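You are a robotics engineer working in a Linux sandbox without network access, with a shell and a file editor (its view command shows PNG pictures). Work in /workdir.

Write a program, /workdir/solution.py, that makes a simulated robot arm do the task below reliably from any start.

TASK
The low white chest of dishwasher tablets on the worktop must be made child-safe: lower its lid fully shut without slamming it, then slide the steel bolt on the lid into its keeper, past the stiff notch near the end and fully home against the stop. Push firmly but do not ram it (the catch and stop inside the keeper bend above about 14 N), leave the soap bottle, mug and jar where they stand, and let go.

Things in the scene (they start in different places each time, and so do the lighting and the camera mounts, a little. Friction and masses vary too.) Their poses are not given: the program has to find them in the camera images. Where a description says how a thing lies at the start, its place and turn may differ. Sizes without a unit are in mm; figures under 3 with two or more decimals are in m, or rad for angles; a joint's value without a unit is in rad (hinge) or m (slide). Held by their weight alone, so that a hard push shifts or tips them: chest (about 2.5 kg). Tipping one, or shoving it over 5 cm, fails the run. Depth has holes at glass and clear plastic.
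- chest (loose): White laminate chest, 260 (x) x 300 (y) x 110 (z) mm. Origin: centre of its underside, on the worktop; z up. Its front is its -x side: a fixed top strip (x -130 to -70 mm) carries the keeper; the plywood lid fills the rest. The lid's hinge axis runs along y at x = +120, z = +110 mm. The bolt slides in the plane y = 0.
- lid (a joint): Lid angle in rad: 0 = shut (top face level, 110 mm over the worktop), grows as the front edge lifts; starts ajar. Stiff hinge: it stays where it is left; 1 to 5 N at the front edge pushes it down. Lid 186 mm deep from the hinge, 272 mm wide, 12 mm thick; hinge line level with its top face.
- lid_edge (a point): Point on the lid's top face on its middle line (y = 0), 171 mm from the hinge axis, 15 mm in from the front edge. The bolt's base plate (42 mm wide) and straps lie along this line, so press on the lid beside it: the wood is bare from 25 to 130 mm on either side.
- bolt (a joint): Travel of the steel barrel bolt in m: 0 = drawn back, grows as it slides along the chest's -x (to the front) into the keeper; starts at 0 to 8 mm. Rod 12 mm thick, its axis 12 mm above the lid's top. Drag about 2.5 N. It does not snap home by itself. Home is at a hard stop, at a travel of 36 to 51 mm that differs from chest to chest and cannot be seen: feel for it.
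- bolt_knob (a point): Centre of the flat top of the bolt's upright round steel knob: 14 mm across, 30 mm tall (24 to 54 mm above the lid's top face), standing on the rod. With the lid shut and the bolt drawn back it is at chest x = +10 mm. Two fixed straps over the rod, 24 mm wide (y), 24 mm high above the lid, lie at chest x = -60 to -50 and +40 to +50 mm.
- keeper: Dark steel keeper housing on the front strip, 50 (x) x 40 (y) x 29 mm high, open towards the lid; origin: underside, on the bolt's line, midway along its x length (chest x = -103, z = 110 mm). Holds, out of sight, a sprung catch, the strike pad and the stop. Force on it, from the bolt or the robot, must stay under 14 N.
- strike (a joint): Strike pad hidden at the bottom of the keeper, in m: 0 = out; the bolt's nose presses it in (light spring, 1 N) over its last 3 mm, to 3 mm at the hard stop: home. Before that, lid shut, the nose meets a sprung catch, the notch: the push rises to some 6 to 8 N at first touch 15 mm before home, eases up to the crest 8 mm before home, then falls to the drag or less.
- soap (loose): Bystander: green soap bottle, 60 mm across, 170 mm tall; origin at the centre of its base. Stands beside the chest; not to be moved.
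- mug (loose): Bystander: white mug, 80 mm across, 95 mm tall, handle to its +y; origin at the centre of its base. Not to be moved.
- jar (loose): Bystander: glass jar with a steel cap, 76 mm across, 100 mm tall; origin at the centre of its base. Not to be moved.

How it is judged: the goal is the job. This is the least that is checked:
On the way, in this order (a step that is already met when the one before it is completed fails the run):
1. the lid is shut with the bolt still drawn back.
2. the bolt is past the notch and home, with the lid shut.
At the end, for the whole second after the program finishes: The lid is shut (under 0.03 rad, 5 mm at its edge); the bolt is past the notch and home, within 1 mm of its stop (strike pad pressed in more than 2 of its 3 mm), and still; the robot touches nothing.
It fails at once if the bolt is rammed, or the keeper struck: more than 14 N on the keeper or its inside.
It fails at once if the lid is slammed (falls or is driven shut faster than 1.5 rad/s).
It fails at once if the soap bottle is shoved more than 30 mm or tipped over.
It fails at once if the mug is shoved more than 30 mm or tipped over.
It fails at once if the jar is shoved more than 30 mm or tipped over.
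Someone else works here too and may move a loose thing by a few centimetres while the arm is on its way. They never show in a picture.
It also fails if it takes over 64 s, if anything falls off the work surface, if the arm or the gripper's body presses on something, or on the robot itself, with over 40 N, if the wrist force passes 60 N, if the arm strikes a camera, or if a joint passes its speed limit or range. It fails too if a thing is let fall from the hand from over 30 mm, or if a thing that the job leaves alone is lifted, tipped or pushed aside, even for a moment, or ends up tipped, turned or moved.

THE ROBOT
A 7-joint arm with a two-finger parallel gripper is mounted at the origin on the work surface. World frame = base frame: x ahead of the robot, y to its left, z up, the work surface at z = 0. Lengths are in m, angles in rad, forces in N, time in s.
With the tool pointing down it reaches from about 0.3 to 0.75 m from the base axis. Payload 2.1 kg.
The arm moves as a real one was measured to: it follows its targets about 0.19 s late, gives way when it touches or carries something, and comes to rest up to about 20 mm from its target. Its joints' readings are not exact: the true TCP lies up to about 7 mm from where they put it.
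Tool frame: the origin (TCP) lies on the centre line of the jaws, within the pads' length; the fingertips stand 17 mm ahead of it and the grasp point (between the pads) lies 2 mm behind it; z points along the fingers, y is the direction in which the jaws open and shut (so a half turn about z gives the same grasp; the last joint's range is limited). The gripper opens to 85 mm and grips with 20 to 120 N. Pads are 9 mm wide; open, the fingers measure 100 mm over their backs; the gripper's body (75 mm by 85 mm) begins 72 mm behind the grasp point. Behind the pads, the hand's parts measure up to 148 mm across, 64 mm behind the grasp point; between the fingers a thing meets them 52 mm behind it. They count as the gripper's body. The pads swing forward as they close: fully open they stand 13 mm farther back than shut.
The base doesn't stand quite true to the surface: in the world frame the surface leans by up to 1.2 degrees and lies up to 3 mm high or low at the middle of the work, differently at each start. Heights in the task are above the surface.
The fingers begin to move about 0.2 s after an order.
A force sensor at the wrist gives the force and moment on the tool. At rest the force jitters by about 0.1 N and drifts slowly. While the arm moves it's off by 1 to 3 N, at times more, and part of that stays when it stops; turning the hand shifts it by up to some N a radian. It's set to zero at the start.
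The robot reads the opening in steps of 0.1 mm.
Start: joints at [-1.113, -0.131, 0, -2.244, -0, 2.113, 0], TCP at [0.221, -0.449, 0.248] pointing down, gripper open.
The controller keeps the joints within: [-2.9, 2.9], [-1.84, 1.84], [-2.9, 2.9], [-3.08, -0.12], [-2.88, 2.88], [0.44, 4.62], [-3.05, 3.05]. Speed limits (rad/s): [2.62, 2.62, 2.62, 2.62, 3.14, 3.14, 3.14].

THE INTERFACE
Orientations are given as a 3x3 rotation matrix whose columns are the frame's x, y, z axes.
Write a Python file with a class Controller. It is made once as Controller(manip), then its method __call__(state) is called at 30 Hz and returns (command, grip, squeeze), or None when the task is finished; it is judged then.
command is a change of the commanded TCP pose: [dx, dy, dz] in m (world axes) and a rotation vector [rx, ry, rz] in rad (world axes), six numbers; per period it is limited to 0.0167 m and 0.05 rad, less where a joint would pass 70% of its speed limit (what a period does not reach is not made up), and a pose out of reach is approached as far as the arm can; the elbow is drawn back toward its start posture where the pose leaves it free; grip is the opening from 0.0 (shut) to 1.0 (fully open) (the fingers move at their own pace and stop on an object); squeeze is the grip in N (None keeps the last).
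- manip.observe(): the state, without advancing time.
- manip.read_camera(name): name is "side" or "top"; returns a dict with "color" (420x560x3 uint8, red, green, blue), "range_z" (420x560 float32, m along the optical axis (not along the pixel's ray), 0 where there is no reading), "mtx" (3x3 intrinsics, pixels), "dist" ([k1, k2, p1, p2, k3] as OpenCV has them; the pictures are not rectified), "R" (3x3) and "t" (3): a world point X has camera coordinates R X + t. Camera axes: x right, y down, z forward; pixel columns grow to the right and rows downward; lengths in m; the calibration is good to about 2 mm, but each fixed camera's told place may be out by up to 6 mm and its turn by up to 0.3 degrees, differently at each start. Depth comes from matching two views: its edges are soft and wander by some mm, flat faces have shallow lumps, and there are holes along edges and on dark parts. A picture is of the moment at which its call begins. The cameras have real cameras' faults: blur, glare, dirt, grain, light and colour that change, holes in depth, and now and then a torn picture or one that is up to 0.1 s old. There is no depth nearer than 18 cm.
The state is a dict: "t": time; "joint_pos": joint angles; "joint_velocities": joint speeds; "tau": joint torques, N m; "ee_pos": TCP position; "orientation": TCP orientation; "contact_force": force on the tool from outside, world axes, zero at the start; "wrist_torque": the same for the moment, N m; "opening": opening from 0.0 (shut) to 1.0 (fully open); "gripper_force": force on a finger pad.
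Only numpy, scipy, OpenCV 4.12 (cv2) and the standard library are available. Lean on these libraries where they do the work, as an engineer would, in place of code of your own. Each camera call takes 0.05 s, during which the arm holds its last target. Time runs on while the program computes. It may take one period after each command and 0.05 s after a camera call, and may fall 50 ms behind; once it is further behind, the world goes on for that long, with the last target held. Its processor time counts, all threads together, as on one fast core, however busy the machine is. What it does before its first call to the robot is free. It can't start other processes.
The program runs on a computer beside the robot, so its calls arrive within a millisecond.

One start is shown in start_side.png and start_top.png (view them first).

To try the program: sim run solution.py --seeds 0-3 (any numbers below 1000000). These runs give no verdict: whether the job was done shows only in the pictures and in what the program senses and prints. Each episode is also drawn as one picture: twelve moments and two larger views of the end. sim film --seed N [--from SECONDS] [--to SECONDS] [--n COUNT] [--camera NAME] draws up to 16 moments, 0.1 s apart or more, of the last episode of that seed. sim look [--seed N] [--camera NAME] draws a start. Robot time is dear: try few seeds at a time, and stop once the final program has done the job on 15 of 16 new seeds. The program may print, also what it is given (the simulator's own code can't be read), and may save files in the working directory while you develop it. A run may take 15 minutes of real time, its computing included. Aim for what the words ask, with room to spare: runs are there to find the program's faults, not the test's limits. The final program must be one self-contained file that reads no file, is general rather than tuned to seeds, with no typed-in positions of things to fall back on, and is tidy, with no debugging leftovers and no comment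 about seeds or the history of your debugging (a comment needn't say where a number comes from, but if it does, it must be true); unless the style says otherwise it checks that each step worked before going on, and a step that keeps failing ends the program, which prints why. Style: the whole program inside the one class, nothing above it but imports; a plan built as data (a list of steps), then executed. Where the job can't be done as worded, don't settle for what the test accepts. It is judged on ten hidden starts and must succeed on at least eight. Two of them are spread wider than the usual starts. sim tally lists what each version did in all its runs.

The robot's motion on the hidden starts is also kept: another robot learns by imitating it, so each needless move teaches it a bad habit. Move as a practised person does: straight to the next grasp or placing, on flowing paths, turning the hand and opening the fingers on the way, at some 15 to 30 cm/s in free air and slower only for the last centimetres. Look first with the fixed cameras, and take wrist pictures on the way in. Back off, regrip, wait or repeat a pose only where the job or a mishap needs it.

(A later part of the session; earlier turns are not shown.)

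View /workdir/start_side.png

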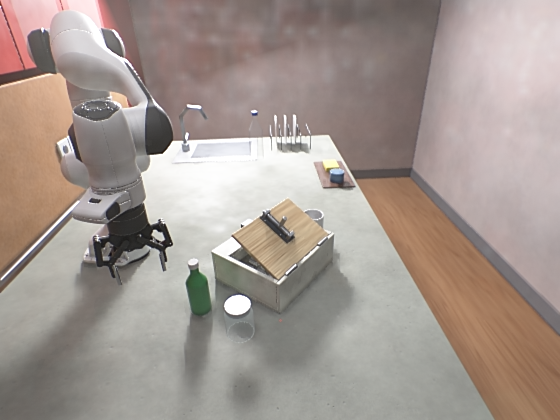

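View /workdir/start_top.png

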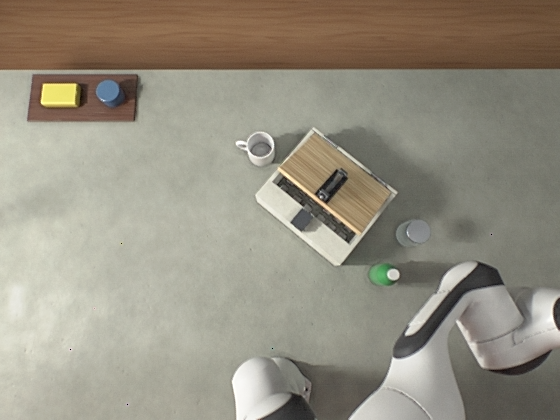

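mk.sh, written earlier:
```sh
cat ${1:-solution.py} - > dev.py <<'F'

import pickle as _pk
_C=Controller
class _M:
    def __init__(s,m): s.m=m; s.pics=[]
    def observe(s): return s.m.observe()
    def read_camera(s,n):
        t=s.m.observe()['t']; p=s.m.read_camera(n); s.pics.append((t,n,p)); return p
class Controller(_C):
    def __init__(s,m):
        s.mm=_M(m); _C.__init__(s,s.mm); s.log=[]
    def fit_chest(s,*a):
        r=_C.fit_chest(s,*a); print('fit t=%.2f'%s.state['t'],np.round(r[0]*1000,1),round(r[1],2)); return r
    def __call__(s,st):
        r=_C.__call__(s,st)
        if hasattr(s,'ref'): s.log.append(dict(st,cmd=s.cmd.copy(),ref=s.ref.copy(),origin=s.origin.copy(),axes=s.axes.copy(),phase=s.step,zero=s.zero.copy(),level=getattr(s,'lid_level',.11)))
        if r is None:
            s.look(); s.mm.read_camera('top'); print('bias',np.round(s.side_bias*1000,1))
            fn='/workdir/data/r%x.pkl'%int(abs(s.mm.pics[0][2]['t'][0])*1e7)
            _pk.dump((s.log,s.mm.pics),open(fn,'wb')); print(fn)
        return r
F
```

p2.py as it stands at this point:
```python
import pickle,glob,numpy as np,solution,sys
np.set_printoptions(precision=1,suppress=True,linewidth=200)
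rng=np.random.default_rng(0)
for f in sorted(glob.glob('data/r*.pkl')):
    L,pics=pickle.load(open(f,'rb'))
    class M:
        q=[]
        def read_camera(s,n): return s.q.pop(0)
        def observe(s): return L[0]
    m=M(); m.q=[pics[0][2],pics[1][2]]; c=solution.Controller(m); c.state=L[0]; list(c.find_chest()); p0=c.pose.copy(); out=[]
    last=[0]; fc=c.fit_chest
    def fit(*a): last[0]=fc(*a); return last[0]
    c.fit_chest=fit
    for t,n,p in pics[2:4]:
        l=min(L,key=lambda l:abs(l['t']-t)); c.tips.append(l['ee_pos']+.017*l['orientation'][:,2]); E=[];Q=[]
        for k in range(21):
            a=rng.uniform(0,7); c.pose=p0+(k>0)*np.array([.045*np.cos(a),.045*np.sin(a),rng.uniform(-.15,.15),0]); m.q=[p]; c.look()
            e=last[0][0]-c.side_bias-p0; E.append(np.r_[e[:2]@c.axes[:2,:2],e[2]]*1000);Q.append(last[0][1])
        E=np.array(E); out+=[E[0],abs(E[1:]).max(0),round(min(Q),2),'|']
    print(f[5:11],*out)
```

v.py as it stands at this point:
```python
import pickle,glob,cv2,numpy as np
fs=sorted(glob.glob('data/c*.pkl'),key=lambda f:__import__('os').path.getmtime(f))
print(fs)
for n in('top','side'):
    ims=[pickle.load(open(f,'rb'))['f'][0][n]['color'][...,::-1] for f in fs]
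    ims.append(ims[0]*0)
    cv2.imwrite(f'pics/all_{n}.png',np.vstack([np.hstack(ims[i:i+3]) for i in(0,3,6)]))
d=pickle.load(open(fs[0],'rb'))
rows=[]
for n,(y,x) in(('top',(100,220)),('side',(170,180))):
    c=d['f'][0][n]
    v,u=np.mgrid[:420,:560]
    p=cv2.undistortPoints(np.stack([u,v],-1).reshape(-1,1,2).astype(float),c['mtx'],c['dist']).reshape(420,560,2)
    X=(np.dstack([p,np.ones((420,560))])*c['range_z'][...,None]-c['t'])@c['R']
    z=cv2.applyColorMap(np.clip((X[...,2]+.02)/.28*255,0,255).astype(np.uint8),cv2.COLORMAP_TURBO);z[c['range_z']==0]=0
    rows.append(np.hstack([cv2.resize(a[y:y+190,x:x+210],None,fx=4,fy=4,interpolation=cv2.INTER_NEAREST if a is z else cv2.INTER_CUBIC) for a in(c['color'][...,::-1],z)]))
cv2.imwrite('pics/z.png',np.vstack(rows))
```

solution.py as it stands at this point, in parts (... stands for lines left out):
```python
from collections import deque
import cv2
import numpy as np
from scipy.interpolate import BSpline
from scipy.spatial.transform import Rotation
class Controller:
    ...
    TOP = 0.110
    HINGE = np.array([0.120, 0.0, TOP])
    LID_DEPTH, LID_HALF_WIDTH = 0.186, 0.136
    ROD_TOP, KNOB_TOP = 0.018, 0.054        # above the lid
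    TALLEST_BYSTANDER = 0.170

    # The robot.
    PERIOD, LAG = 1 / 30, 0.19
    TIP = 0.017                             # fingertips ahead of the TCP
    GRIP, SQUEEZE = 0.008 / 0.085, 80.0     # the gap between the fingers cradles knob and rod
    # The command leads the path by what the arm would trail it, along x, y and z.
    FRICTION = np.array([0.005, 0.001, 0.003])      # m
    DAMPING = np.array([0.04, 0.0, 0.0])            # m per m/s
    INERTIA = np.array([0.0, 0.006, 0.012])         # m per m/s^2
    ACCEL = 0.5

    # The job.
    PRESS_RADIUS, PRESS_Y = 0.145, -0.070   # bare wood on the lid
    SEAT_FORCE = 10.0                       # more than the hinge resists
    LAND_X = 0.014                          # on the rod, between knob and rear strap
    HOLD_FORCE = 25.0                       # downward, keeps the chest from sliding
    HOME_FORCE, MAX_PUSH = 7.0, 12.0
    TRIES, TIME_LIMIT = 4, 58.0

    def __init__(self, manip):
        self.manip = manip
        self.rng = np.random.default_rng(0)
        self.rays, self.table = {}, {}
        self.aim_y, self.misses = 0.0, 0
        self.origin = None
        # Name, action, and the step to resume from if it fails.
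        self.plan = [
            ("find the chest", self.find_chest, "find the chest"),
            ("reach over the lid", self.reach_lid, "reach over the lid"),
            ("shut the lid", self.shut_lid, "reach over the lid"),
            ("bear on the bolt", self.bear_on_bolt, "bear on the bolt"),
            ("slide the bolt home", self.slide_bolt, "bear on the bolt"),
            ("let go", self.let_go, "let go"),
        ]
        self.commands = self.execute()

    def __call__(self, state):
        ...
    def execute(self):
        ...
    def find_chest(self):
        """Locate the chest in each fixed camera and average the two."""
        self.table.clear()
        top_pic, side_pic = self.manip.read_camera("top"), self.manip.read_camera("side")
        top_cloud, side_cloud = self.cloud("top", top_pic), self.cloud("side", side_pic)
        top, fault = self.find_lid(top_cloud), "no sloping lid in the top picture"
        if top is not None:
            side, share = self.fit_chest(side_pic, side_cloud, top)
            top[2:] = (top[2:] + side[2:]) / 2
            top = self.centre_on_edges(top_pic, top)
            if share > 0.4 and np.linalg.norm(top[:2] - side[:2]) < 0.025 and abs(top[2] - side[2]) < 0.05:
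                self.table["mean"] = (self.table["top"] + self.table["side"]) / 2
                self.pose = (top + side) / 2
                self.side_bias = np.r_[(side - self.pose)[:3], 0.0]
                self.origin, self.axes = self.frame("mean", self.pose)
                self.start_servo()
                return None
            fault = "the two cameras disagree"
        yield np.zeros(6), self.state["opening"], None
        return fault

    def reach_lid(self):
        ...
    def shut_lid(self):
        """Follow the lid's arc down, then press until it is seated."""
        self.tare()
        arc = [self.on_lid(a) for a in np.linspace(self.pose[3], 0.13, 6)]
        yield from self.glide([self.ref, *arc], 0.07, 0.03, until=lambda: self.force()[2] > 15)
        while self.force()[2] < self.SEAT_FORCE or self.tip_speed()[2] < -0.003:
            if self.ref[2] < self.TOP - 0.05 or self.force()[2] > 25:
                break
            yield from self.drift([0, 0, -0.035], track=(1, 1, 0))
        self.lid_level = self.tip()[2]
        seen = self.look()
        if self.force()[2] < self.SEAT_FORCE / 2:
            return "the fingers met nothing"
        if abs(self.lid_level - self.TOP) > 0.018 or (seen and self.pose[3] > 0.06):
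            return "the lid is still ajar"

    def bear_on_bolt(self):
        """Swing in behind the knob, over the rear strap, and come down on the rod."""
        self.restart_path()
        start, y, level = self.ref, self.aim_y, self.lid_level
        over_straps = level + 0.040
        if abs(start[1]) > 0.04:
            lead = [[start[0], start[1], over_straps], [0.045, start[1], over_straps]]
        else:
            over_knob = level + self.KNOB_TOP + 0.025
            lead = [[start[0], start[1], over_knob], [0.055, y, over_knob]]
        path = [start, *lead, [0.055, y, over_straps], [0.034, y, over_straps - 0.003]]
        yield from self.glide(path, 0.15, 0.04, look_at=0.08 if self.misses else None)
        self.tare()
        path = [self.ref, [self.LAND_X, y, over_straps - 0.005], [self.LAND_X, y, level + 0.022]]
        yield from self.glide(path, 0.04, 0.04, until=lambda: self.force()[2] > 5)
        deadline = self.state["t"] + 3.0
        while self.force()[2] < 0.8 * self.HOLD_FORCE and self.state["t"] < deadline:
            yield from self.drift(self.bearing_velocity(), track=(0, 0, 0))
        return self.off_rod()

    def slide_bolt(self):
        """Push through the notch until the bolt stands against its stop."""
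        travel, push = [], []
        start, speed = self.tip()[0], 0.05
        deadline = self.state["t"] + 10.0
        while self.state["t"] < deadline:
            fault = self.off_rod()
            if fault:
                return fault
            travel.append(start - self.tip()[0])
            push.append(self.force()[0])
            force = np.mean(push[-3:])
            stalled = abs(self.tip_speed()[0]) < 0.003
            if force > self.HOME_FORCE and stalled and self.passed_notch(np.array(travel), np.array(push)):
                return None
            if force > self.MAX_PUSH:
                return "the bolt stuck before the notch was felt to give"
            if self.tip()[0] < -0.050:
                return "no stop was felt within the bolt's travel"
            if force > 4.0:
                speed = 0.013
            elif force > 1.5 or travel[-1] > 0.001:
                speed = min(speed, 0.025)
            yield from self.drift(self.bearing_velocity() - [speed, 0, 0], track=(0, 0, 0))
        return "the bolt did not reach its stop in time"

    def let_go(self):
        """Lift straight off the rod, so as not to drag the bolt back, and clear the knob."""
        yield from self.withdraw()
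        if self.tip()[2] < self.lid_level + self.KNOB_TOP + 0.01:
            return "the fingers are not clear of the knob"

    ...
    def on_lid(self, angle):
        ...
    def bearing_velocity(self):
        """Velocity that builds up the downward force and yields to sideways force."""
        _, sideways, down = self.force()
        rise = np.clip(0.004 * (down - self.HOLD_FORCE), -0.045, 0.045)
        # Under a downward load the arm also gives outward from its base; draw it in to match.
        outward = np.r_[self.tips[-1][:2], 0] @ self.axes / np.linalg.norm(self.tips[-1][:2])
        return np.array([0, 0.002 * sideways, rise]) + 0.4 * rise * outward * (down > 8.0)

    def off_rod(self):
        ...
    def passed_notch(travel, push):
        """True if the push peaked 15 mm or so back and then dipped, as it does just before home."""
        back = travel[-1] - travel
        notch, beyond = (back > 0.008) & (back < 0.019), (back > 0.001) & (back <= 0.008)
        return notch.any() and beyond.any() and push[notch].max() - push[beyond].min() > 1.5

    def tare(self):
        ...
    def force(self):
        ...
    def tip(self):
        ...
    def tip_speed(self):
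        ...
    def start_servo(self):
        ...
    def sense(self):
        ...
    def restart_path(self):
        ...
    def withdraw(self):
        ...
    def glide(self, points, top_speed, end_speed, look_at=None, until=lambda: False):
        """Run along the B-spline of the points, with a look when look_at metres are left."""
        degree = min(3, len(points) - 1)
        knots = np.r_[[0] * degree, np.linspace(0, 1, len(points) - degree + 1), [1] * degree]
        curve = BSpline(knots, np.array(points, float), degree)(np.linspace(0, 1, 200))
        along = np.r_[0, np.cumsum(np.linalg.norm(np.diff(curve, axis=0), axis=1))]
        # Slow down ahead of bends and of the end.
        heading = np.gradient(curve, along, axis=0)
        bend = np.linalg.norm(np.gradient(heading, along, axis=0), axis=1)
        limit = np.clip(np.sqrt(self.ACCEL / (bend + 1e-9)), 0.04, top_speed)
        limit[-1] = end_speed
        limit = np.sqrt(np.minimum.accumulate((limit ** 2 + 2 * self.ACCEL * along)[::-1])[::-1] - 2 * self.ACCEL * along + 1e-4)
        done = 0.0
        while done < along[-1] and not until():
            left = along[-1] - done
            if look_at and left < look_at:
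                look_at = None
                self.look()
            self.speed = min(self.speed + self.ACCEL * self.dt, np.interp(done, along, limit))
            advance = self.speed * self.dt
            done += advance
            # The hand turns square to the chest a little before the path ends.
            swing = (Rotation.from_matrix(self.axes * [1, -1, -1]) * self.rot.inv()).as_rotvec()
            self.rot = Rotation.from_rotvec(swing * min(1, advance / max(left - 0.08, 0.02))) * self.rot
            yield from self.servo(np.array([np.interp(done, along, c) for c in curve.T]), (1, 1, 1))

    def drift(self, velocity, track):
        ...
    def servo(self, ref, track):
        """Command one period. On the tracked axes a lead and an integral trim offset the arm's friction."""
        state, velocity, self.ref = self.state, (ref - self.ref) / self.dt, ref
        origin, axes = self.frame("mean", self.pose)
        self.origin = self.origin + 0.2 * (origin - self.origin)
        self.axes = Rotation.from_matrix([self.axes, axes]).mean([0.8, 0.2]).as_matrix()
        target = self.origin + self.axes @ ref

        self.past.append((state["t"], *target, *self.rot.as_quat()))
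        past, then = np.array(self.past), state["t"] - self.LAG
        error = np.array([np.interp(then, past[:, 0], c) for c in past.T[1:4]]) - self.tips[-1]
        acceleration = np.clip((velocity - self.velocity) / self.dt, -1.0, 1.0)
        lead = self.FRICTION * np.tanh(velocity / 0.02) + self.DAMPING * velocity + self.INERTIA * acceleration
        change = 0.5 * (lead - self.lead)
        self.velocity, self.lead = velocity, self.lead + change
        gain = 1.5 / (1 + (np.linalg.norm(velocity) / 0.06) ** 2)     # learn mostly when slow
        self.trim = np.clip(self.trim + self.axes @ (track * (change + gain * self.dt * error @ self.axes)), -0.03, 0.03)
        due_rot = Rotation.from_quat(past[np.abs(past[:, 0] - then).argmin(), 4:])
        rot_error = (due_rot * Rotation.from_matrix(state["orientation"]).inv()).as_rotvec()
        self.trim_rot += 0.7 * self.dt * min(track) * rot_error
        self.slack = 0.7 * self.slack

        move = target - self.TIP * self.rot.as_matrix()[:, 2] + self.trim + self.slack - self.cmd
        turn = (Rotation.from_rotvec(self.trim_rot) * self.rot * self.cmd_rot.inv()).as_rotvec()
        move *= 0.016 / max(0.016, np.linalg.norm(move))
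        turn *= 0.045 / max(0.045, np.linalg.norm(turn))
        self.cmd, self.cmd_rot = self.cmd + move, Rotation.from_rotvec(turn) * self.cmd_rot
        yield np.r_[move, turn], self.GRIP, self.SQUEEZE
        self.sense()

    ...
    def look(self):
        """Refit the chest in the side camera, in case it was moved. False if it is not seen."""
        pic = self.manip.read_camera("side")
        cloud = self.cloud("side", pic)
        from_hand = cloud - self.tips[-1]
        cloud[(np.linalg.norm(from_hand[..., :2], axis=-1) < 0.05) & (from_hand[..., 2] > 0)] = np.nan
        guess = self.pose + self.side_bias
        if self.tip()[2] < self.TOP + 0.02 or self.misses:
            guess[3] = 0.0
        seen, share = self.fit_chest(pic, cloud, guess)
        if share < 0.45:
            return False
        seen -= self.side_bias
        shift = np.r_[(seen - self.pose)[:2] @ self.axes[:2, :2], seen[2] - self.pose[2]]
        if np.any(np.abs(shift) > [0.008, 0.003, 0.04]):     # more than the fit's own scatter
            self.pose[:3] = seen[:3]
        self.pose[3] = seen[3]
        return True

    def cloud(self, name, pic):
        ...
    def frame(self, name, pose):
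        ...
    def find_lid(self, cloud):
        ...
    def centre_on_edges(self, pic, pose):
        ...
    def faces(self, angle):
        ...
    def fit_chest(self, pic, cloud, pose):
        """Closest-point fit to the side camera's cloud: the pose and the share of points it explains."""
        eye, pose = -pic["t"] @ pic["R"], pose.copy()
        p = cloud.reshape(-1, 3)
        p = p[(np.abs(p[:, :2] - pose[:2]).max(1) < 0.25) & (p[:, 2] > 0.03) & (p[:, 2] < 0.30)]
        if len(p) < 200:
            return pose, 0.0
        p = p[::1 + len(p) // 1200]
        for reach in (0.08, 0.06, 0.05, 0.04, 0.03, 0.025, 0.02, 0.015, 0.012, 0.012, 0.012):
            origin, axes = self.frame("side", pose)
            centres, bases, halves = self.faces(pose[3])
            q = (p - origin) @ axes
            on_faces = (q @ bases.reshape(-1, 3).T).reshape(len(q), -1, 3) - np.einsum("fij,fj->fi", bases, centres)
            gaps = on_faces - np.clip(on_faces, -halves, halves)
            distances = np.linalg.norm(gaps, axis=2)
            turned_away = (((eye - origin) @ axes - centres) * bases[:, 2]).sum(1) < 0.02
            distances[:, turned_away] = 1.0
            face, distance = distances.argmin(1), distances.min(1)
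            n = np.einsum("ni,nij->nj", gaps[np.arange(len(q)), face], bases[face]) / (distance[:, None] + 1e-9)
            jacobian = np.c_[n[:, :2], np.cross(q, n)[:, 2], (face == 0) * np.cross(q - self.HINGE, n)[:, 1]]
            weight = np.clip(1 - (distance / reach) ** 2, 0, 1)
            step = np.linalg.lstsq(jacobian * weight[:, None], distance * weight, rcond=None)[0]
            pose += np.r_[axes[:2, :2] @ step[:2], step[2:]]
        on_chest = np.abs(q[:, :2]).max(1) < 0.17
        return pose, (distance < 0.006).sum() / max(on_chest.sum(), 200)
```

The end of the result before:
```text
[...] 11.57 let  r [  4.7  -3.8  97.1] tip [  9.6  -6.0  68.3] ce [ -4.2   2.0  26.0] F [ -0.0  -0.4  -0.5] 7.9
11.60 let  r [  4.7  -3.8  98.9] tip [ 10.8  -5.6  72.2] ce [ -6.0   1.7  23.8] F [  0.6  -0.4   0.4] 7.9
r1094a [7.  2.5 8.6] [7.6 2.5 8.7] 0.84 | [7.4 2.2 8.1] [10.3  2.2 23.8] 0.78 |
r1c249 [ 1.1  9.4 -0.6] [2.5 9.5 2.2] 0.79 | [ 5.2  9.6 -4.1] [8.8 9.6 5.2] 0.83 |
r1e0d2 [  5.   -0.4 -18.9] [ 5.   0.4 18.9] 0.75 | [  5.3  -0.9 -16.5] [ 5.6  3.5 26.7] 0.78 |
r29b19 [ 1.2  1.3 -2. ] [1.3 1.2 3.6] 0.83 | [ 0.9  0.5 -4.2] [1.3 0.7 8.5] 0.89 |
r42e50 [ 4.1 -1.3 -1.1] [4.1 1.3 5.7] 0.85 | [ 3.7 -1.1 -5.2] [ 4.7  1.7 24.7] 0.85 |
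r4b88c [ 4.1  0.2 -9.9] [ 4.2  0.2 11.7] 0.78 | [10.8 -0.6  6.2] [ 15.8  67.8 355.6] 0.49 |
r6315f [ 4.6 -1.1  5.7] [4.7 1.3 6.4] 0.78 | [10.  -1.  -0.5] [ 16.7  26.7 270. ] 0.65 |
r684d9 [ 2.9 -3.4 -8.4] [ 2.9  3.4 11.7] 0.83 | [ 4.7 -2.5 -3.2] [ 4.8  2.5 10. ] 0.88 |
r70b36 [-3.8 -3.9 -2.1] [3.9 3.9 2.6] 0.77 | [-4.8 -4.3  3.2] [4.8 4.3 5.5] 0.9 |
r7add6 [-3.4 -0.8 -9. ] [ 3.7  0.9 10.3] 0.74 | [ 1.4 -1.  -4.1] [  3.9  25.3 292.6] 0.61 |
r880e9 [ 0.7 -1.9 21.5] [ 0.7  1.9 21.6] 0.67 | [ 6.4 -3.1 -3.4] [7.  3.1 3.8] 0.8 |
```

```bash
cd /workdir; python3 - <<'E'
s=open('solution.py').read()
def rep(a,b):
    global s
    assert s.count(a)==1,a
    s=s.replace(a,b)
rep("[0, 0, -0.035], track","[-0.008, 0, -0.035], track")
rep("HOME_FORCE, MAX_PUSH = 7.0, 12.0","HOME_FORCE, MAX_PUSH = 7.0, 11.0")
rep('''        """Lift straight off the rod, so as not to drag the bolt back, and clear the knob."""
''','''        """Ease the push, then open and lift, so as neither to drag the bolt back nor raise the lid."""
        deadline = self.state["t"] + 0.5
        while self.force()[0] > 5.5 and self.state["t"] < deadline:
            yield from self.drift([0.035, 0, 0], track=(0, 0, 0))
        self.grip = self.OPEN
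''')
rep("self.GRIP, self.SQUEEZE\n","self.grip, self.SQUEEZE\n")
rep('''    GRIP, SQUEEZE = 0.008 / 0.085, 80.0     # the gap between the fingers cradles knob and rod
''','''    CRADLE, OPEN = 0.008 / 0.085, 0.5       # finger openings; the narrow gap cradles knob and rod
    SQUEEZE = 80.0
''')
rep("self.aim_y, self.misses = 0.0, 0","self.grip, self.aim_y, self.misses = self.CRADLE, 0.0, 0")
rep("start, y, level = self.ref, self.aim_y, self.lid_level","start, y, level = self.ref, self.LAND_Y + self.aim_y, self.lid_level")
rep('''    LAND_X = 0.014                          # on the rod, between knob and rear strap
''','''    LAND_X, LAND_Y = 0.014, -0.002          # on the rod, between knob and rear strap
''')
rep('''"""Velocity that builds up the downward force and yields to sideways force."""
        _, sideways, down = self.force()
''','''"""Velocity that builds up the downward force, leans on the bolt and yields to sideways force."""
        push, sideways, down = self.force()
        lean = np.clip(0.015 * (push - 1.2), -0.045, 0)
''')
rep("np.array([0, 0.002 * sideways, rise])","np.array([lean, 0.002 * sideways, rise])")
rep('''            elif force > 1.5 or travel[-1] > 0.001:
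                speed = min(speed, 0.025)
''','')
rep("self.tip()[0], 0.05","self.tip()[0], 0.025")
rep('''        cloud[(np.linalg.norm(from_hand[..., :2], axis=-1) < 0.05) & (from_hand[..., 2] > 0)] = np.nan
''','''        radius = np.linalg.norm(from_hand[..., :2], axis=-1)
        cloud[(from_hand[..., 2] > 0.012) & (radius < np.minimum(0.04 + from_hand[..., 2], 0.11))] = np.nan
''')
rep("(0.08, 0.06, 0.05, 0.04, 0.03, 0.025, 0.02, 0.015, 0.012, 0.012, 0.012)","np.geomspace(0.07, 0.010, 16)")
open('solution.py','w').write(s)
E
sed -i 's/def fit(\*a): last\[0\]=fc(\*a); return last\[0\]/def fit(*a): last[0]=fc(*a); return last[0][0].copy(),last[0][1]/' p2.py; time OMP_NUM_THREADS=1 python3 p2.py
```

```text
r1094a [0.3 0.1 7.5] [0.3 0.2 7.6] 0.84 | [-0.2 -0.1  7.1] [1.  0.1 7.4] 0.9 |
r1c249 [2.2 0.7 1.4] [3.5 0.7 3.4] 0.79 | [ 6.6  0.9 -3. ] [6.6 0.9 3.1] 0.86 |
r1e0d2 [  0.3  -0.9 -16.8] [ 0.7  1.1 16.8] 0.75 | [  0.5  -1.3 -14.5] [ 0.8  1.3 15.6] 0.85 |
r29b19 [ 0.  -0.2 -1.9] [0.4 0.2 1.4] 0.82 | [-0.4 -0.8 -1. ] [1.  1.1 8.7] 0.89 |
r42e50 [ 0.1  0.1 -1.2] [0.5 0.2 2.6] 0.85 | [ 0.1  0.  -1.5] [0.9 0.1 6. ] 0.89 |
r4b88c [  3.3   0.1 -16.4] [ 3.3  0.1 16.5] 0.76 | [ 7.7 -0.7 15.3] [ 10.2  69.2 293.4] 0.5 |
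r6315f [ 2.4 -0.  -0.9] [3.7 0.2 3. ] 0.78 | [ 6.1  0.3 -2.5] [7.2 0.4 5. ] 0.87 |
r684d9 [-1.3 -0.1 -5.3] [1.3 0.3 5.5] 0.83 | [0.4 0.8 4.5] [1.1 0.8 4.5] 0.89 |
r70b36 [-0.8 -0.2 -5.2] [0.9 0.4 6.1] 0.77 | [-1.4 -0.8 -1.2] [1.4 0.8 2.6] 0.9 |
r7add6 [-2.1  0.3 -5.1] [2.4 0.5 5.5] 0.75 | [2.  0.1 0. ] [3.8 0.2 1.4] 0.85 |
r880e9 [ 0.9 -0.2 18. ] [ 0.9  0.2 18. ] 0.67 | [ 6.1 -1.3 -6.4] [7.8 1.3 7.7] 0.81 |

real	0m9.435s
user	0m9.231s
sys	0m0.139s
```

```bash
cd /workdir; python3 - <<'E'
s=open('solution.py').read()
def rep(a,b):
    global s
    assert s.count(a)==1,a
    s=s.replace(a,b)
rep('''        seen, share = self.fit_chest(pic, cloud, guess)
        if share < 0.45:
            return False
        seen -= self.side_bias
''','''        for sideways in (0.0, 0.04, -0.04):
            seen, share = self.fit_chest(pic, cloud, guess + [0, sideways, 0, 0])
            if share > 0.6:
                break
        else:
            return False
        seen = seen - self.side_bias
''')
rep("[0.008, 0.003, 0.04]","[0.010, 0.003, 0.04]")
open('solution.py','w').write(s)
E
OMP_NUM_THREADS=1 python3 p2.py | cut -d'|' -f2
sh mk.sh; cat dev.py - > probe.py <<'E'
_D=Controller
class Controller(_D):
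    def __init__(s,m):
        _D.__init__(s,m); s.plan.append(('probe',s.probe,'probe'))
    def probe(s):
        e=[l for l in s.log if l['phase'].startswith('slide')][-1]; q=(e['ee_pos']+.017*e['orientation'][:,2]-s.origin)@s.axes
        s.grip=s.CRADLE; s.restart_path(); lv=s.lid_level
        p=s.on_lid(0)
        yield from s.glide([s.ref,[p[0],p[1],lv+.09],[p[0],p[1],lv+.012]],.15,.01)
        for i in range(20): yield from s.drift([0,0,0],(1,1,1))
        s.tare(); o=[]
        while s.force()[2]<11:
            yield from s.drift([-.001,0,-.007],(0,1,0)); o.append((s.tip()[2]-lv,s.force()[2]))
        o=np.array(o); print('lid: z at force 1,2,5,10 N',[round(o[np.flatnonzero(o[:,1]<f)[-1]+1,0]*1000,2) for f in(1,2,5,10)])
        s.restart_path(); h=lv+.034
        yield from s.glide([s.ref,[s.ref[0],s.ref[1],h],[.02,-.06,h],[.025,q[1],h],[q[0]+.012,q[1],h]],.1,.01)
        for i in range(20): yield from s.drift([0,0,0],(1,1,1))
        s.tare(); o=[]
        while s.force()[0]<4.8 and s.tip()[0]>q[0]-.012:
            yield from s.drift([-.005,0,0],(0,1,1)); o.append((s.tip()[0]-q[0],s.force()[0]))
        o=np.array(o); print('bolt: x at force 1,2,3,4,4.6 N',[round(o[min(len(o)-1,np.flatnonzero(o[:,1]<f)[-1]+1),0]*1000,2) for f in(1,2,3,4,4.6)])
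        yield from s.withdraw()
E
sim run probe.py --seeds 9-11 > out.txt;  grep -v -e printed -e drawn out.txt; python3 plot.py $(grep -o '/workdir/data/r.*pkl' out.txt)
```

View /workdir/pics/plot.png

```text
 [-0.2 -0.1  7.1] [1.  0.1 7.4] 0.9 
 [ 6.6  0.9 -3. ] [6.6 0.9 3.1] 0.86 
 [  0.5  -1.3 -14.5] [ 0.8  1.3 15.6] 0.85 
 [-0.4 -0.8 -1. ] [1.  1.1 8.7] 0.89 
 [ 0.1  0.  -1.5] [0.9 0.1 6. ] 0.89 
 [ 7.7 -0.7 15.3] [ 8.9  0.8 15.4] 0.87 
 [ 6.1  0.3 -2.5] [7.2 0.4 5. ] 0.87 
 [0.4 0.8 4.5] [1.1 0.8 4.5] 0.89 
 [-1.4 -0.8 -1.2] [1.4 0.8 2.6] 0.9 
 [2.  0.1 0. ] [3.8 0.2 1.4] 0.85 
 [ 6.1 -1.3 -6.4] [7.8 1.3 7.7] 0.81 
seed 9: ran (25.87 s)
  peaks (forces smoothed over 0.04 s; joint_speed as a share of its limit): {'wrist_N': 26.12, 'joint_speed': 0.23}
    fit t=0.00 [ 516.4 -150.3 -257.   583.1] 0.85
    fit t=1.43 [ 516.2 -150.  -249.7  581.8] 0.84
    fit t=4.48 [ 5.153e+02 -1.499e+02 -2.521e+02  1.000e-01] 0.91
    lid: z at force 1,2,5,10 N [np.float64(0.4), np.float64(0.4), np.float64(0.31), np.float64(0.13)]
    bolt: x at force 1,2,3,4,4.6 N [np.float64(-0.94), np.float64(-1.03), np.float64(-1.11), np.float64(-1.2), np.float64(-1.23)]
    The lid is shut and the bolt is home.
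    fit t=24.47 [ 515.  -150.1 -253.    -1.9] 0.9
    bias [-7.5 -0.5 -0.9  0. ]
    /workdir/data/r1094a.pkl
seed 10: ran (25.33 s)
  peaks (forces smoothed over 0.04 s; joint_speed as a share of its limit): {'wrist_N': 25.67, 'joint_speed': 0.22}
    fit t=0.00 [ 545.1  -31.9 -407.3  356.1] 0.85
    fit t=1.67 [ 543.8  -31.5 -412.6  361.5] 0.84
    fit t=4.28 [ 544.1  -31.2 -414.9   14.4] 0.91
    lid: z at force 1,2,5,10 N [np.float64(0.38), np.float64(0.35), np.float64(0.23), np.float64(0.12)]
    bolt: x at force 1,2,3,4,4.6 N [np.float64(-0.64), np.float64(-0.87), np.float64(-0.97), np.float64(-1.06), np.float64(-1.13)]
    The lid is shut and the bolt is home.
    fit t=23.93 [ 544.2  -31.1 -403.7   11.4] 0.91
    bias [-2.3  4.4  4.5  0. ]
    /workdir/data/r684d9.pkl
seed 11: ran (25.83 s)
  peaks (forces smoothed over 0.04 s; joint_speed as a share of its limit): {'wrist_N': 25.87, 'joint_speed': 0.21}
    fit t=0.00 [ 533.6  -43.2 -411.5  622.2] 0.85
    fit t=1.70 [ 533.6  -43.3 -417.5  619.3] 0.84
    fit t=4.85 [ 534.8  -44.3 -417.5   -3.5] 0.93
    lid: z at force 1,2,5,10 N [np.float64(0.34), np.float64(0.34), np.float64(0.26), np.float64(0.14)]
    bolt: x at force 1,2,3,4,4.6 N [np.float64(-0.32), np.float64(-0.67), np.float64(-0.75), np.float64(-0.82), np.float64(-0.97)]
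    The lid is shut and the bolt is home.
    fit t=24.43 [ 534.1  -43.2 -415.2  -10.8] 0.92
    bias [ 1.6 -3.9  1.2  0. ]
    /workdir/data/r4eaa4.pkl
3 run
/workdir/data/r1094a.pkl end tip [-24.9  -4.5  14.6] Fend [ 6.9  0.3 24.3] maxFx 7.7 level 113.2 open 8.1 T 24.5
/workdir/data/r684d9.pkl end tip [-14.5  -4.3  14.8] Fend [ 7.1  0.2 24.3] maxFx 7.8 level 109.6 open 8.1 T 23.9
/workdir/data/r4eaa4.pkl end tip [-25.1   4.   14.9] Fend [ 7.2  0.3 23.8] maxFx 7.8 level 108.7 open 8.1 T 24.4
```

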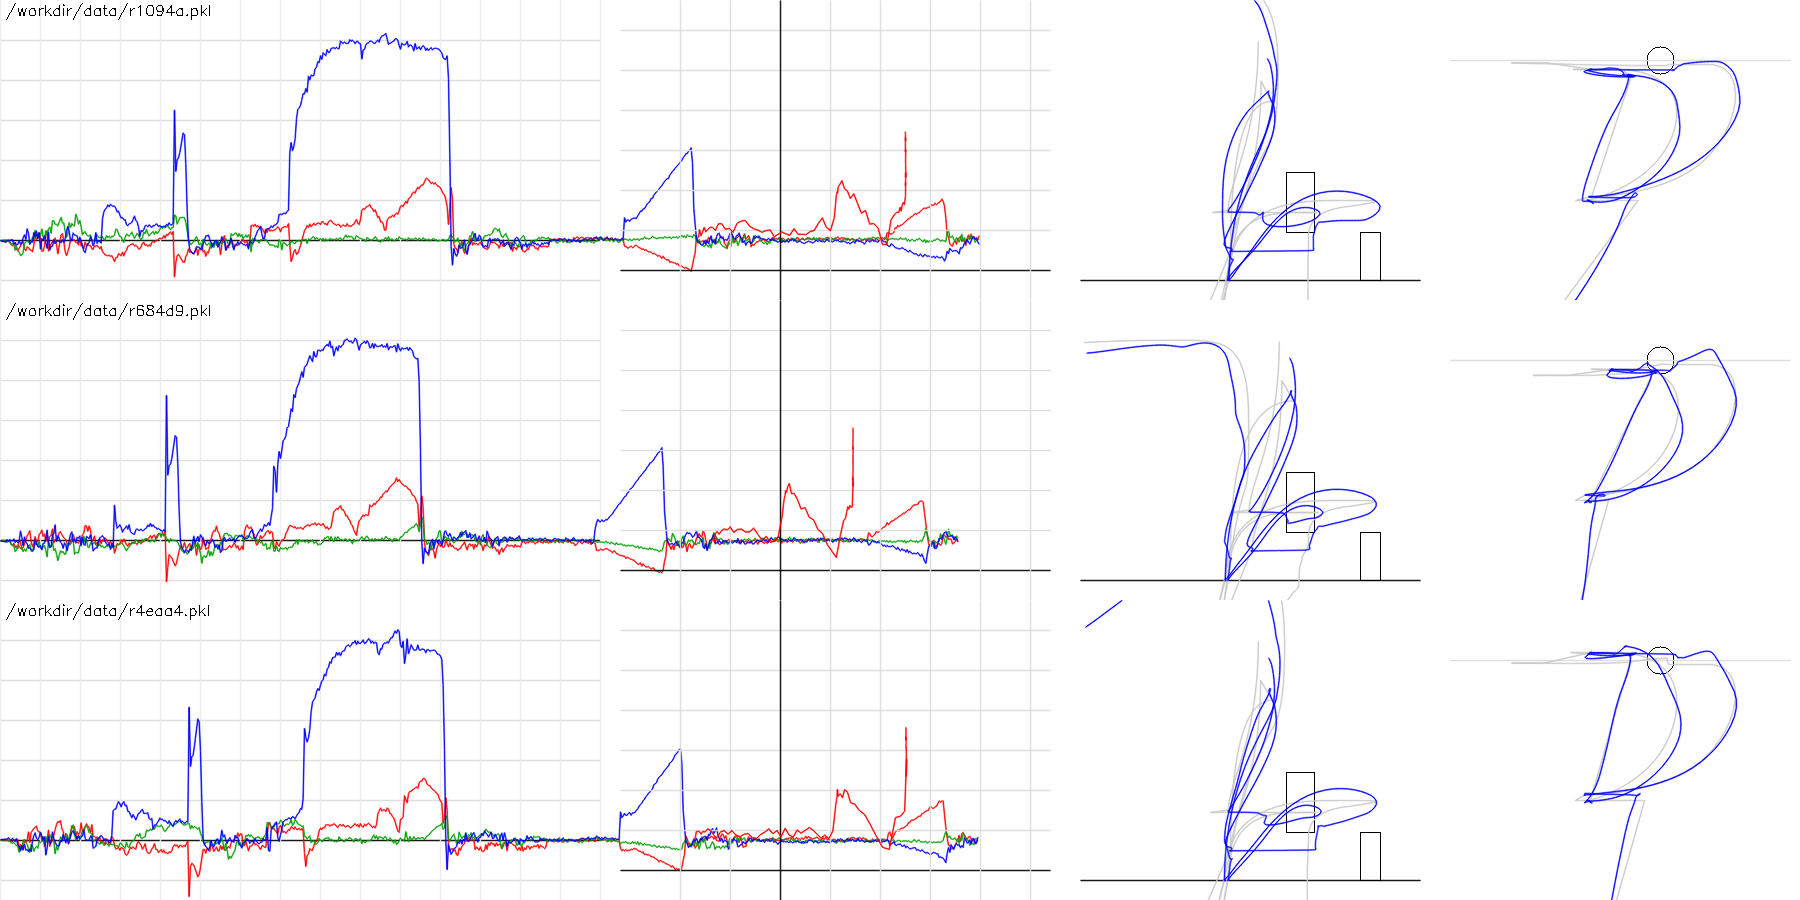

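```bash
cd /workdir; python3 - <<'E'
s=open('solution.py').read()
def rep(a,b):
    global s
    assert s.count(a)==1,a
    s=s.replace(a,b)
a=s.index("        guess = self.pose + self.side_bias"); b=s.index("        shift = np.r_[(seen")
s=s[:a]+'''        pressed = self.tip()[2] < self.TOP + 0.02 or self.misses
        likely, other = (0.0, self.pose[3]) if pressed else (self.pose[3], 0.0)
        fits = []
        for sideways, angle in ((0, likely), (0, other), (0.04, likely), (-0.04, likely)):
            guess = np.r_[self.pose[:3] + [0, sideways, 0], angle] + self.side_bias
            fits.append(self.fit_chest(pic, cloud, guess))
            if fits[-1][1] > self.first_share - 0.05:
                break
        seen, share = max(fits, key=lambda fit: fit[1])
        if share < 0.8 * self.first_share:
            return False
        seen = seen - self.side_bias
'''+s[b:]
rep("self.pose = (top + side) / 2\n","self.pose, self.first_share = (top + side) / 2, share\n")
rep("self.pose[3], 0.13, 6)","self.pose[3], min(0.13, self.pose[3] / 2), 6)")
rep("np.diff(curve, axis=0), axis=1))]","np.diff(curve, axis=0), axis=1) + 1e-9)]")
rep('''            yield from self.drift(self.bearing_velocity(), track=(0, 0, 0))
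''','''            if self.tip()[2] < level + self.ROD_TOP / 2:
                break
            yield from self.drift(self.bearing_velocity(), track=(0, 0, 0))
''')
rep('''            push.append(self.force()[0])
            force = np.mean(push[-3:])
''','''            readings.append(self.force()[0])
            force = np.mean(readings)
            push.append(force)
''')
rep("travel, push = [], []","travel, push, readings = [], [], deque(maxlen=3)")
open('solution.py','w').write(s)
E
cat > p3.py <<'E'
import pickle,glob,numpy as np,solution,cv2
np.set_printoptions(precision=2,suppress=True,linewidth=200)
ims=[]
for f in sorted(glob.glob('data/r*.pkl')):
    L,pics=pickle.load(open(f,'rb'))
    S=[l for l in L if l['phase'][:4]=='slid']
    x=np.array([-(l['ee_pos']+.017*l['orientation'][:,2])@l['axes'][:,0] for l in S]);F=np.array([(l['contact_force']-l['zero'])@l['axes'][:,0] for l in S])
    F=np.array([F[max(0,i-2):i+1].mean() for i in range(len(F))])
    def met(i):
        b=x[i]-x[:i+1]; n=(b>.008)&(b<.019); y=(b>.001)&(b<=.008)
        return (F[:i+1][n].max()-F[:i+1][y].min(),F[:i+1][n].max()) if n.any() and y.any() else (0,0)
    pre=max([met(i) for i in range(len(x)) if x[-1]-x[i]>.011])
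    class M:
        def read_camera(s,n): return s.q.pop(0)
        def observe(s): return L[0]
    m=M(); m.q=[pics[0][2],pics[1][2]]; c=solution.Controller(m); c.state=L[0]; list(c.find_chest()); a=c.pose[3]
    t,n,p=pics[2]; l=min(L,key=lambda l:abs(l['t']-t)); c.tips.append(l['ee_pos']); c.misses=1; m.q=[p]; ok=c.look()
    print(f,'stop',np.array(met(len(x)-1)),'before',np.array(pre),'| open lid, told shut:',ok,round(a,2),round(c.pose[3],2))
    A=pics[0][2]['color'].astype(float); B=pics[-1][2]['color'].astype(float); g=lambda I:I.mean(2)/I[100:300,100:450].mean()*120
    ims.append(np.dstack([g(A),g(B),g(B)]).clip(0,255).astype(np.uint8)[80:300,90:470])
ims+=[ims[0]*0]*(-len(ims)%4)
cv2.imwrite('pics/z.png',np.vstack([np.hstack(ims[i:i+4]) for i in range(0,len(ims),4)]))
E
python3 p3.py; python3 p2.py | cut -d'|' -f2
```

View /workdir/pics/z.png

```text
data/r1094a.pkl stop [2.78 4.35] before [0.64 2.44] | open lid, told shut: True 0.58 0.58
data/r1c249.pkl stop [2.48 4.21] before [0.44 2.31] | open lid, told shut: True 0.38 0.38
data/r1e0d2.pkl stop [2.65 4.79] before [5.36 2.42] | open lid, told shut: True 0.51 0.51
data/r29b19.pkl stop [1.93 3.99] before [0.65 2.3 ] | open lid, told shut: True 0.54 0.54
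data/r42e50.pkl stop [2.48 5.15] before [0.36 3.05] | open lid, told shut: True 0.58 0.59
data/r4b88c.pkl stop [2.4  4.23] before [0.5  2.79] | open lid, told shut: True 0.5 0.49
data/r4eaa4.pkl stop [2.56 3.87] before [0.35 2.01] | open lid, told shut: True 0.62 0.62
data/r6315f.pkl stop [2.62 3.97] before [0.36 2.01] | open lid, told shut: True 0.39 0.39
data/r684d9.pkl stop [3.17 4.14] before [0.56 2.09] | open lid, told shut: True 0.36 0.36
data/r70b36.pkl stop [2.8  4.41] before [0.69 2.55] | open lid, told shut: True 0.55 0.56
data/r7add6.pkl stop [2.82 4.75] before [0.85 2.56] | open lid, told shut: True 0.66 0.67
data/r880e9.pkl stop [2.32 4.67] before [0.25 2.88] | open lid, told shut: True 0.55 0.53
 [-1.1  0.1  4.9] [1.3 0.1 5.1] 0.9 
 [ 6.6  0.9 -3. ] [6.6 0.9 3.1] 0.86 
 [  0.5  -1.3 -14.5] [ 0.8  1.3 15.6] 0.85 
 [-0.4 -0.8 -1. ] [1.  1.1 8.7] 0.89 
 [ 0.1  0.  -1.5] [0.9 0.1 6. ] 0.89 
 [ 7.7 -0.7 15.3] [ 8.9  0.8 15.4] 0.87 
 [ 1.5 -0.6 -6. ] [1.6 0.8 6.3] 0.92 
 [ 6.1  0.3 -2.5] [6.8 0.4 5. ] 0.87 
 [-1.2  0.3 -7.7] [1.2 0.4 9.4] 0.91 
 [-1.4 -0.8 -1.2] [1.4 0.8 2.7] 0.9 
 [2.  0.1 0. ] [3.8 0.2 1.3] 0.85 
 [ 6.1 -1.3 -6.4] [7.8 1.3 7.7] 0.81
```

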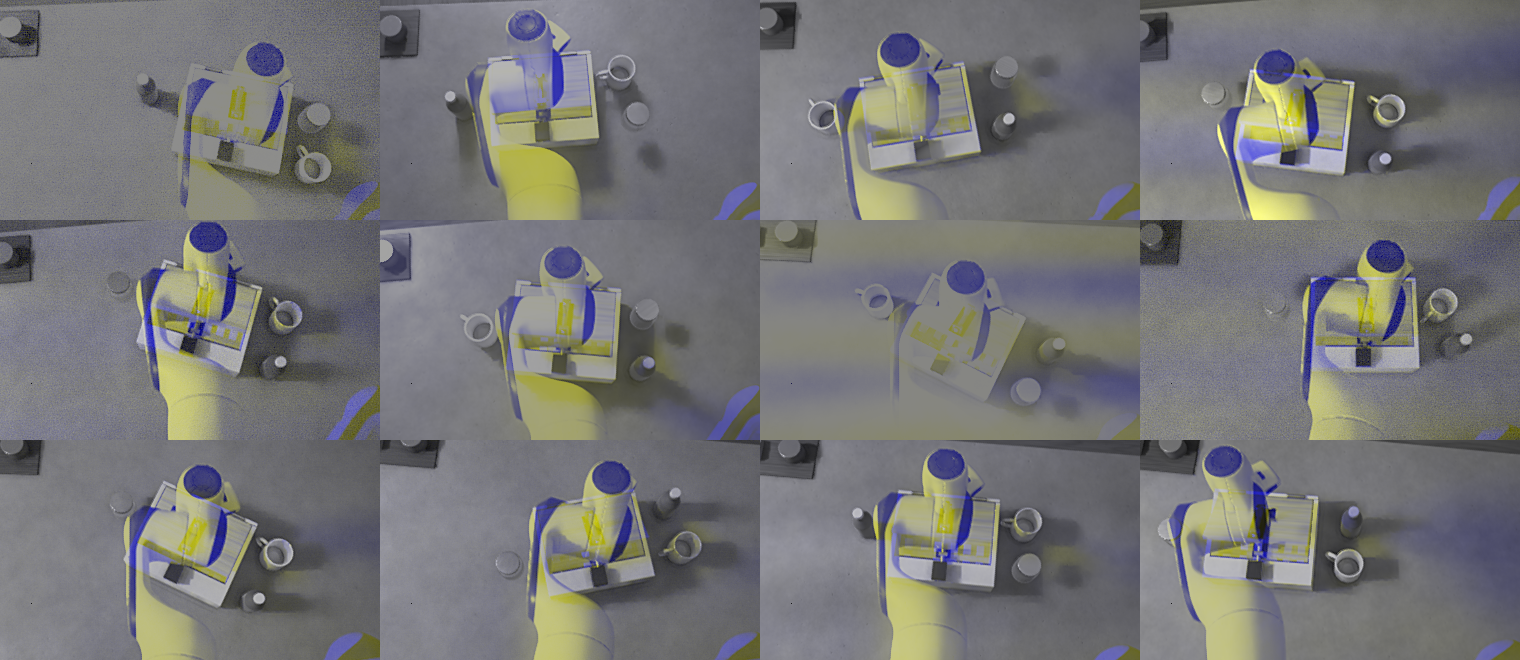

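```bash
cd /workdir; sed -i 's/push\[beyond\].min() > 1.5/push[beyond].min() > 1.3/' solution.py; sh mk.sh
mk(){ cat dev.py - > $1.py <<E
_D=Controller
class Controller(_D):
    n=0
    def look(s):
        s.n+=1
        if s.n==$2 and $3: s.pose[:3]+=$4
        r=_D.look(s)
        if s.n==$2 and not $3: s.pose[:3]+=$4
        return r
    def find_chest(s):
        r=yield from _D.find_chest(s)
        if $2==0: s.pose[:3]+=$4
        if $2==-1: s.LAND_Y=0.016
        return r
E
}
mk m1 -1 0 0; mk m2 0 0 "[.03,-.03,.1]"; mk m3 1 0 "[-.04,.02,0]"; mk m4 2 0 "[.0,.03,0]"
: > out.txt; i=12; for m in m1 m2 m3 m4; do sim run $m.py --seeds $i >> out.txt; i=$((i+1)); done; grep -v -e printed out.txt; python3 plot.py $(grep -o '/workdir/data/r.*pkl' out.txt)
```

View /workdir/pics/plot.png

```text
seed 12: ran (16.12 s)
  peaks (forces smoothed over 0.04 s; joint_speed as a share of its limit): {'wrist_N': 26.17, 'joint_speed': 0.23}
    fit t=0.00 [ 515.    34.9 -178.8  671.2] 0.78
    fit t=1.90 [ 516.8   34.8 -171.   661.6] 0.79
    fit t=5.05 [ 520.1   33.3 -156.4   -6.7] 0.87
    Could not bear on the bolt: the fingertips are 8 mm above the lid, not on the rod.
    fit t=8.40 [ 519.5   33.7 -155.6   -2.6] 0.84
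    The lid is shut and the bolt is home.
    fit t=14.72 [ 516.9   33.7 -161.7  -12.5] 0.85
    bias [-5.  -0.2 -0.8  0. ]
    /workdir/data/r2c6c6.pkl
seed 12 drawn, picture: /workdir/pics/film_24_12.png
1 run
seed 13: ran (14.33 s)
  peaks (forces smoothed over 0.04 s; joint_speed as a share of its limit): {'wrist_N': 25.45, 'joint_speed': 0.22}
    fit t=0.00 [484.8 184.8 144.9 609.2] 0.67
    fit t=2.33 [483.8 184.9 142.  613.5] 0.65
    fit t=5.58 [485.8 186.  151.7   0.9] 0.85
    The lid is shut and the bolt is home.
    fit t=12.93 [485.6 185.9 148.1   3.5] 0.83
    bias [-4.9 -3.1 -7.   0. ]
    /workdir/data/r1a092.pkl
seed 13 drawn, picture: /workdir/pics/film_25_13.png
1 run
seed 14: ran (18.17 s)
  peaks (forces smoothed over 0.04 s; joint_speed as a share of its limit): {'wrist_N': 26.11, 'joint_speed': 0.23}
    fit t=0.00 [568.1  14.8  24.1 678.7] 0.74
    fit t=2.00 [568.7  14.3  20.5 680.7] 0.71
    fit t=5.18 [ 569.2   15.5   27.7 -222.4] 0.56
    fit t=5.18 [567.8  15.4  25.8 674.9] 0.75
    Could not shut the lid: the lid is still ajar.
    fit t=5.97 [569.   15.1  15.9 677.8] 0.75
    fit t=9.48 [574.3  15.2  19.2   3.4] 0.86
    The lid is shut and the bolt is home.
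    fit t=16.77 [570.2  15.2  22.6  -0.8] 0.88
    bias [-1.8 -3.9 -0.3  0. ]
    /workdir/data/r51679.pkl
seed 14 drawn, picture: /workdir/pics/film_26_14.png
1 run
seed 15: ran (15.92 s)
  peaks (forces smoothed over 0.04 s; joint_speed as a share of its limit): {'wrist_N': 25.6, 'joint_speed': 0.21}
    fit t=0.00 [ 545.4   91.1 -567.2  505.7] 0.83
    fit t=2.07 [ 544.2   90.4 -554.9  513.3] 0.83
    fit t=4.72 [ 544.2   91.5 -563.9    4.9] 0.91
    Could not bear on the bolt: the fingertips are 8 mm above the lid, not on the rod.
    fit t=7.97 [ 545.6   90.9 -574.4   -4.1] 0.9
    The lid is shut and the bolt is home.
    fit t=14.52 [ 544.4   90.7 -564.8    6. ] 0.88
    bias [-2.1  0.  -3.3  0. ]
    /workdir/data/r2c21d.pkl
seed 15 drawn, picture: /workdir/pics/film_27_15.png
1 run
/workdir/data/r2c6c6.pkl end tip [-4.4  3.8 17.1] Fend [ 7.  -0.  23.9] maxFx 8.0 level 112.4 open 7.9 T 14.7
/workdir/data/r1a092.pkl end tip [-16.5  -1.7  14.9] Fend [ 7.   0.2 24.2] maxFx 7.5 level 106.9 open 8.1 T 12.9
/workdir/data/r51679.pkl end tip [-17.4  -5.8  14.7] Fend [ 7.1  0.2 24.5] maxFx 8.0 level 115.5 open 8.1 T 16.8
/workdir/data/r2c21d.pkl end tip [-11.4 -15.   14.7] Fend [ 7.3 -0.4 24.4] maxFx 7.9 level 114.6 open 7.9 T 14.5
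```

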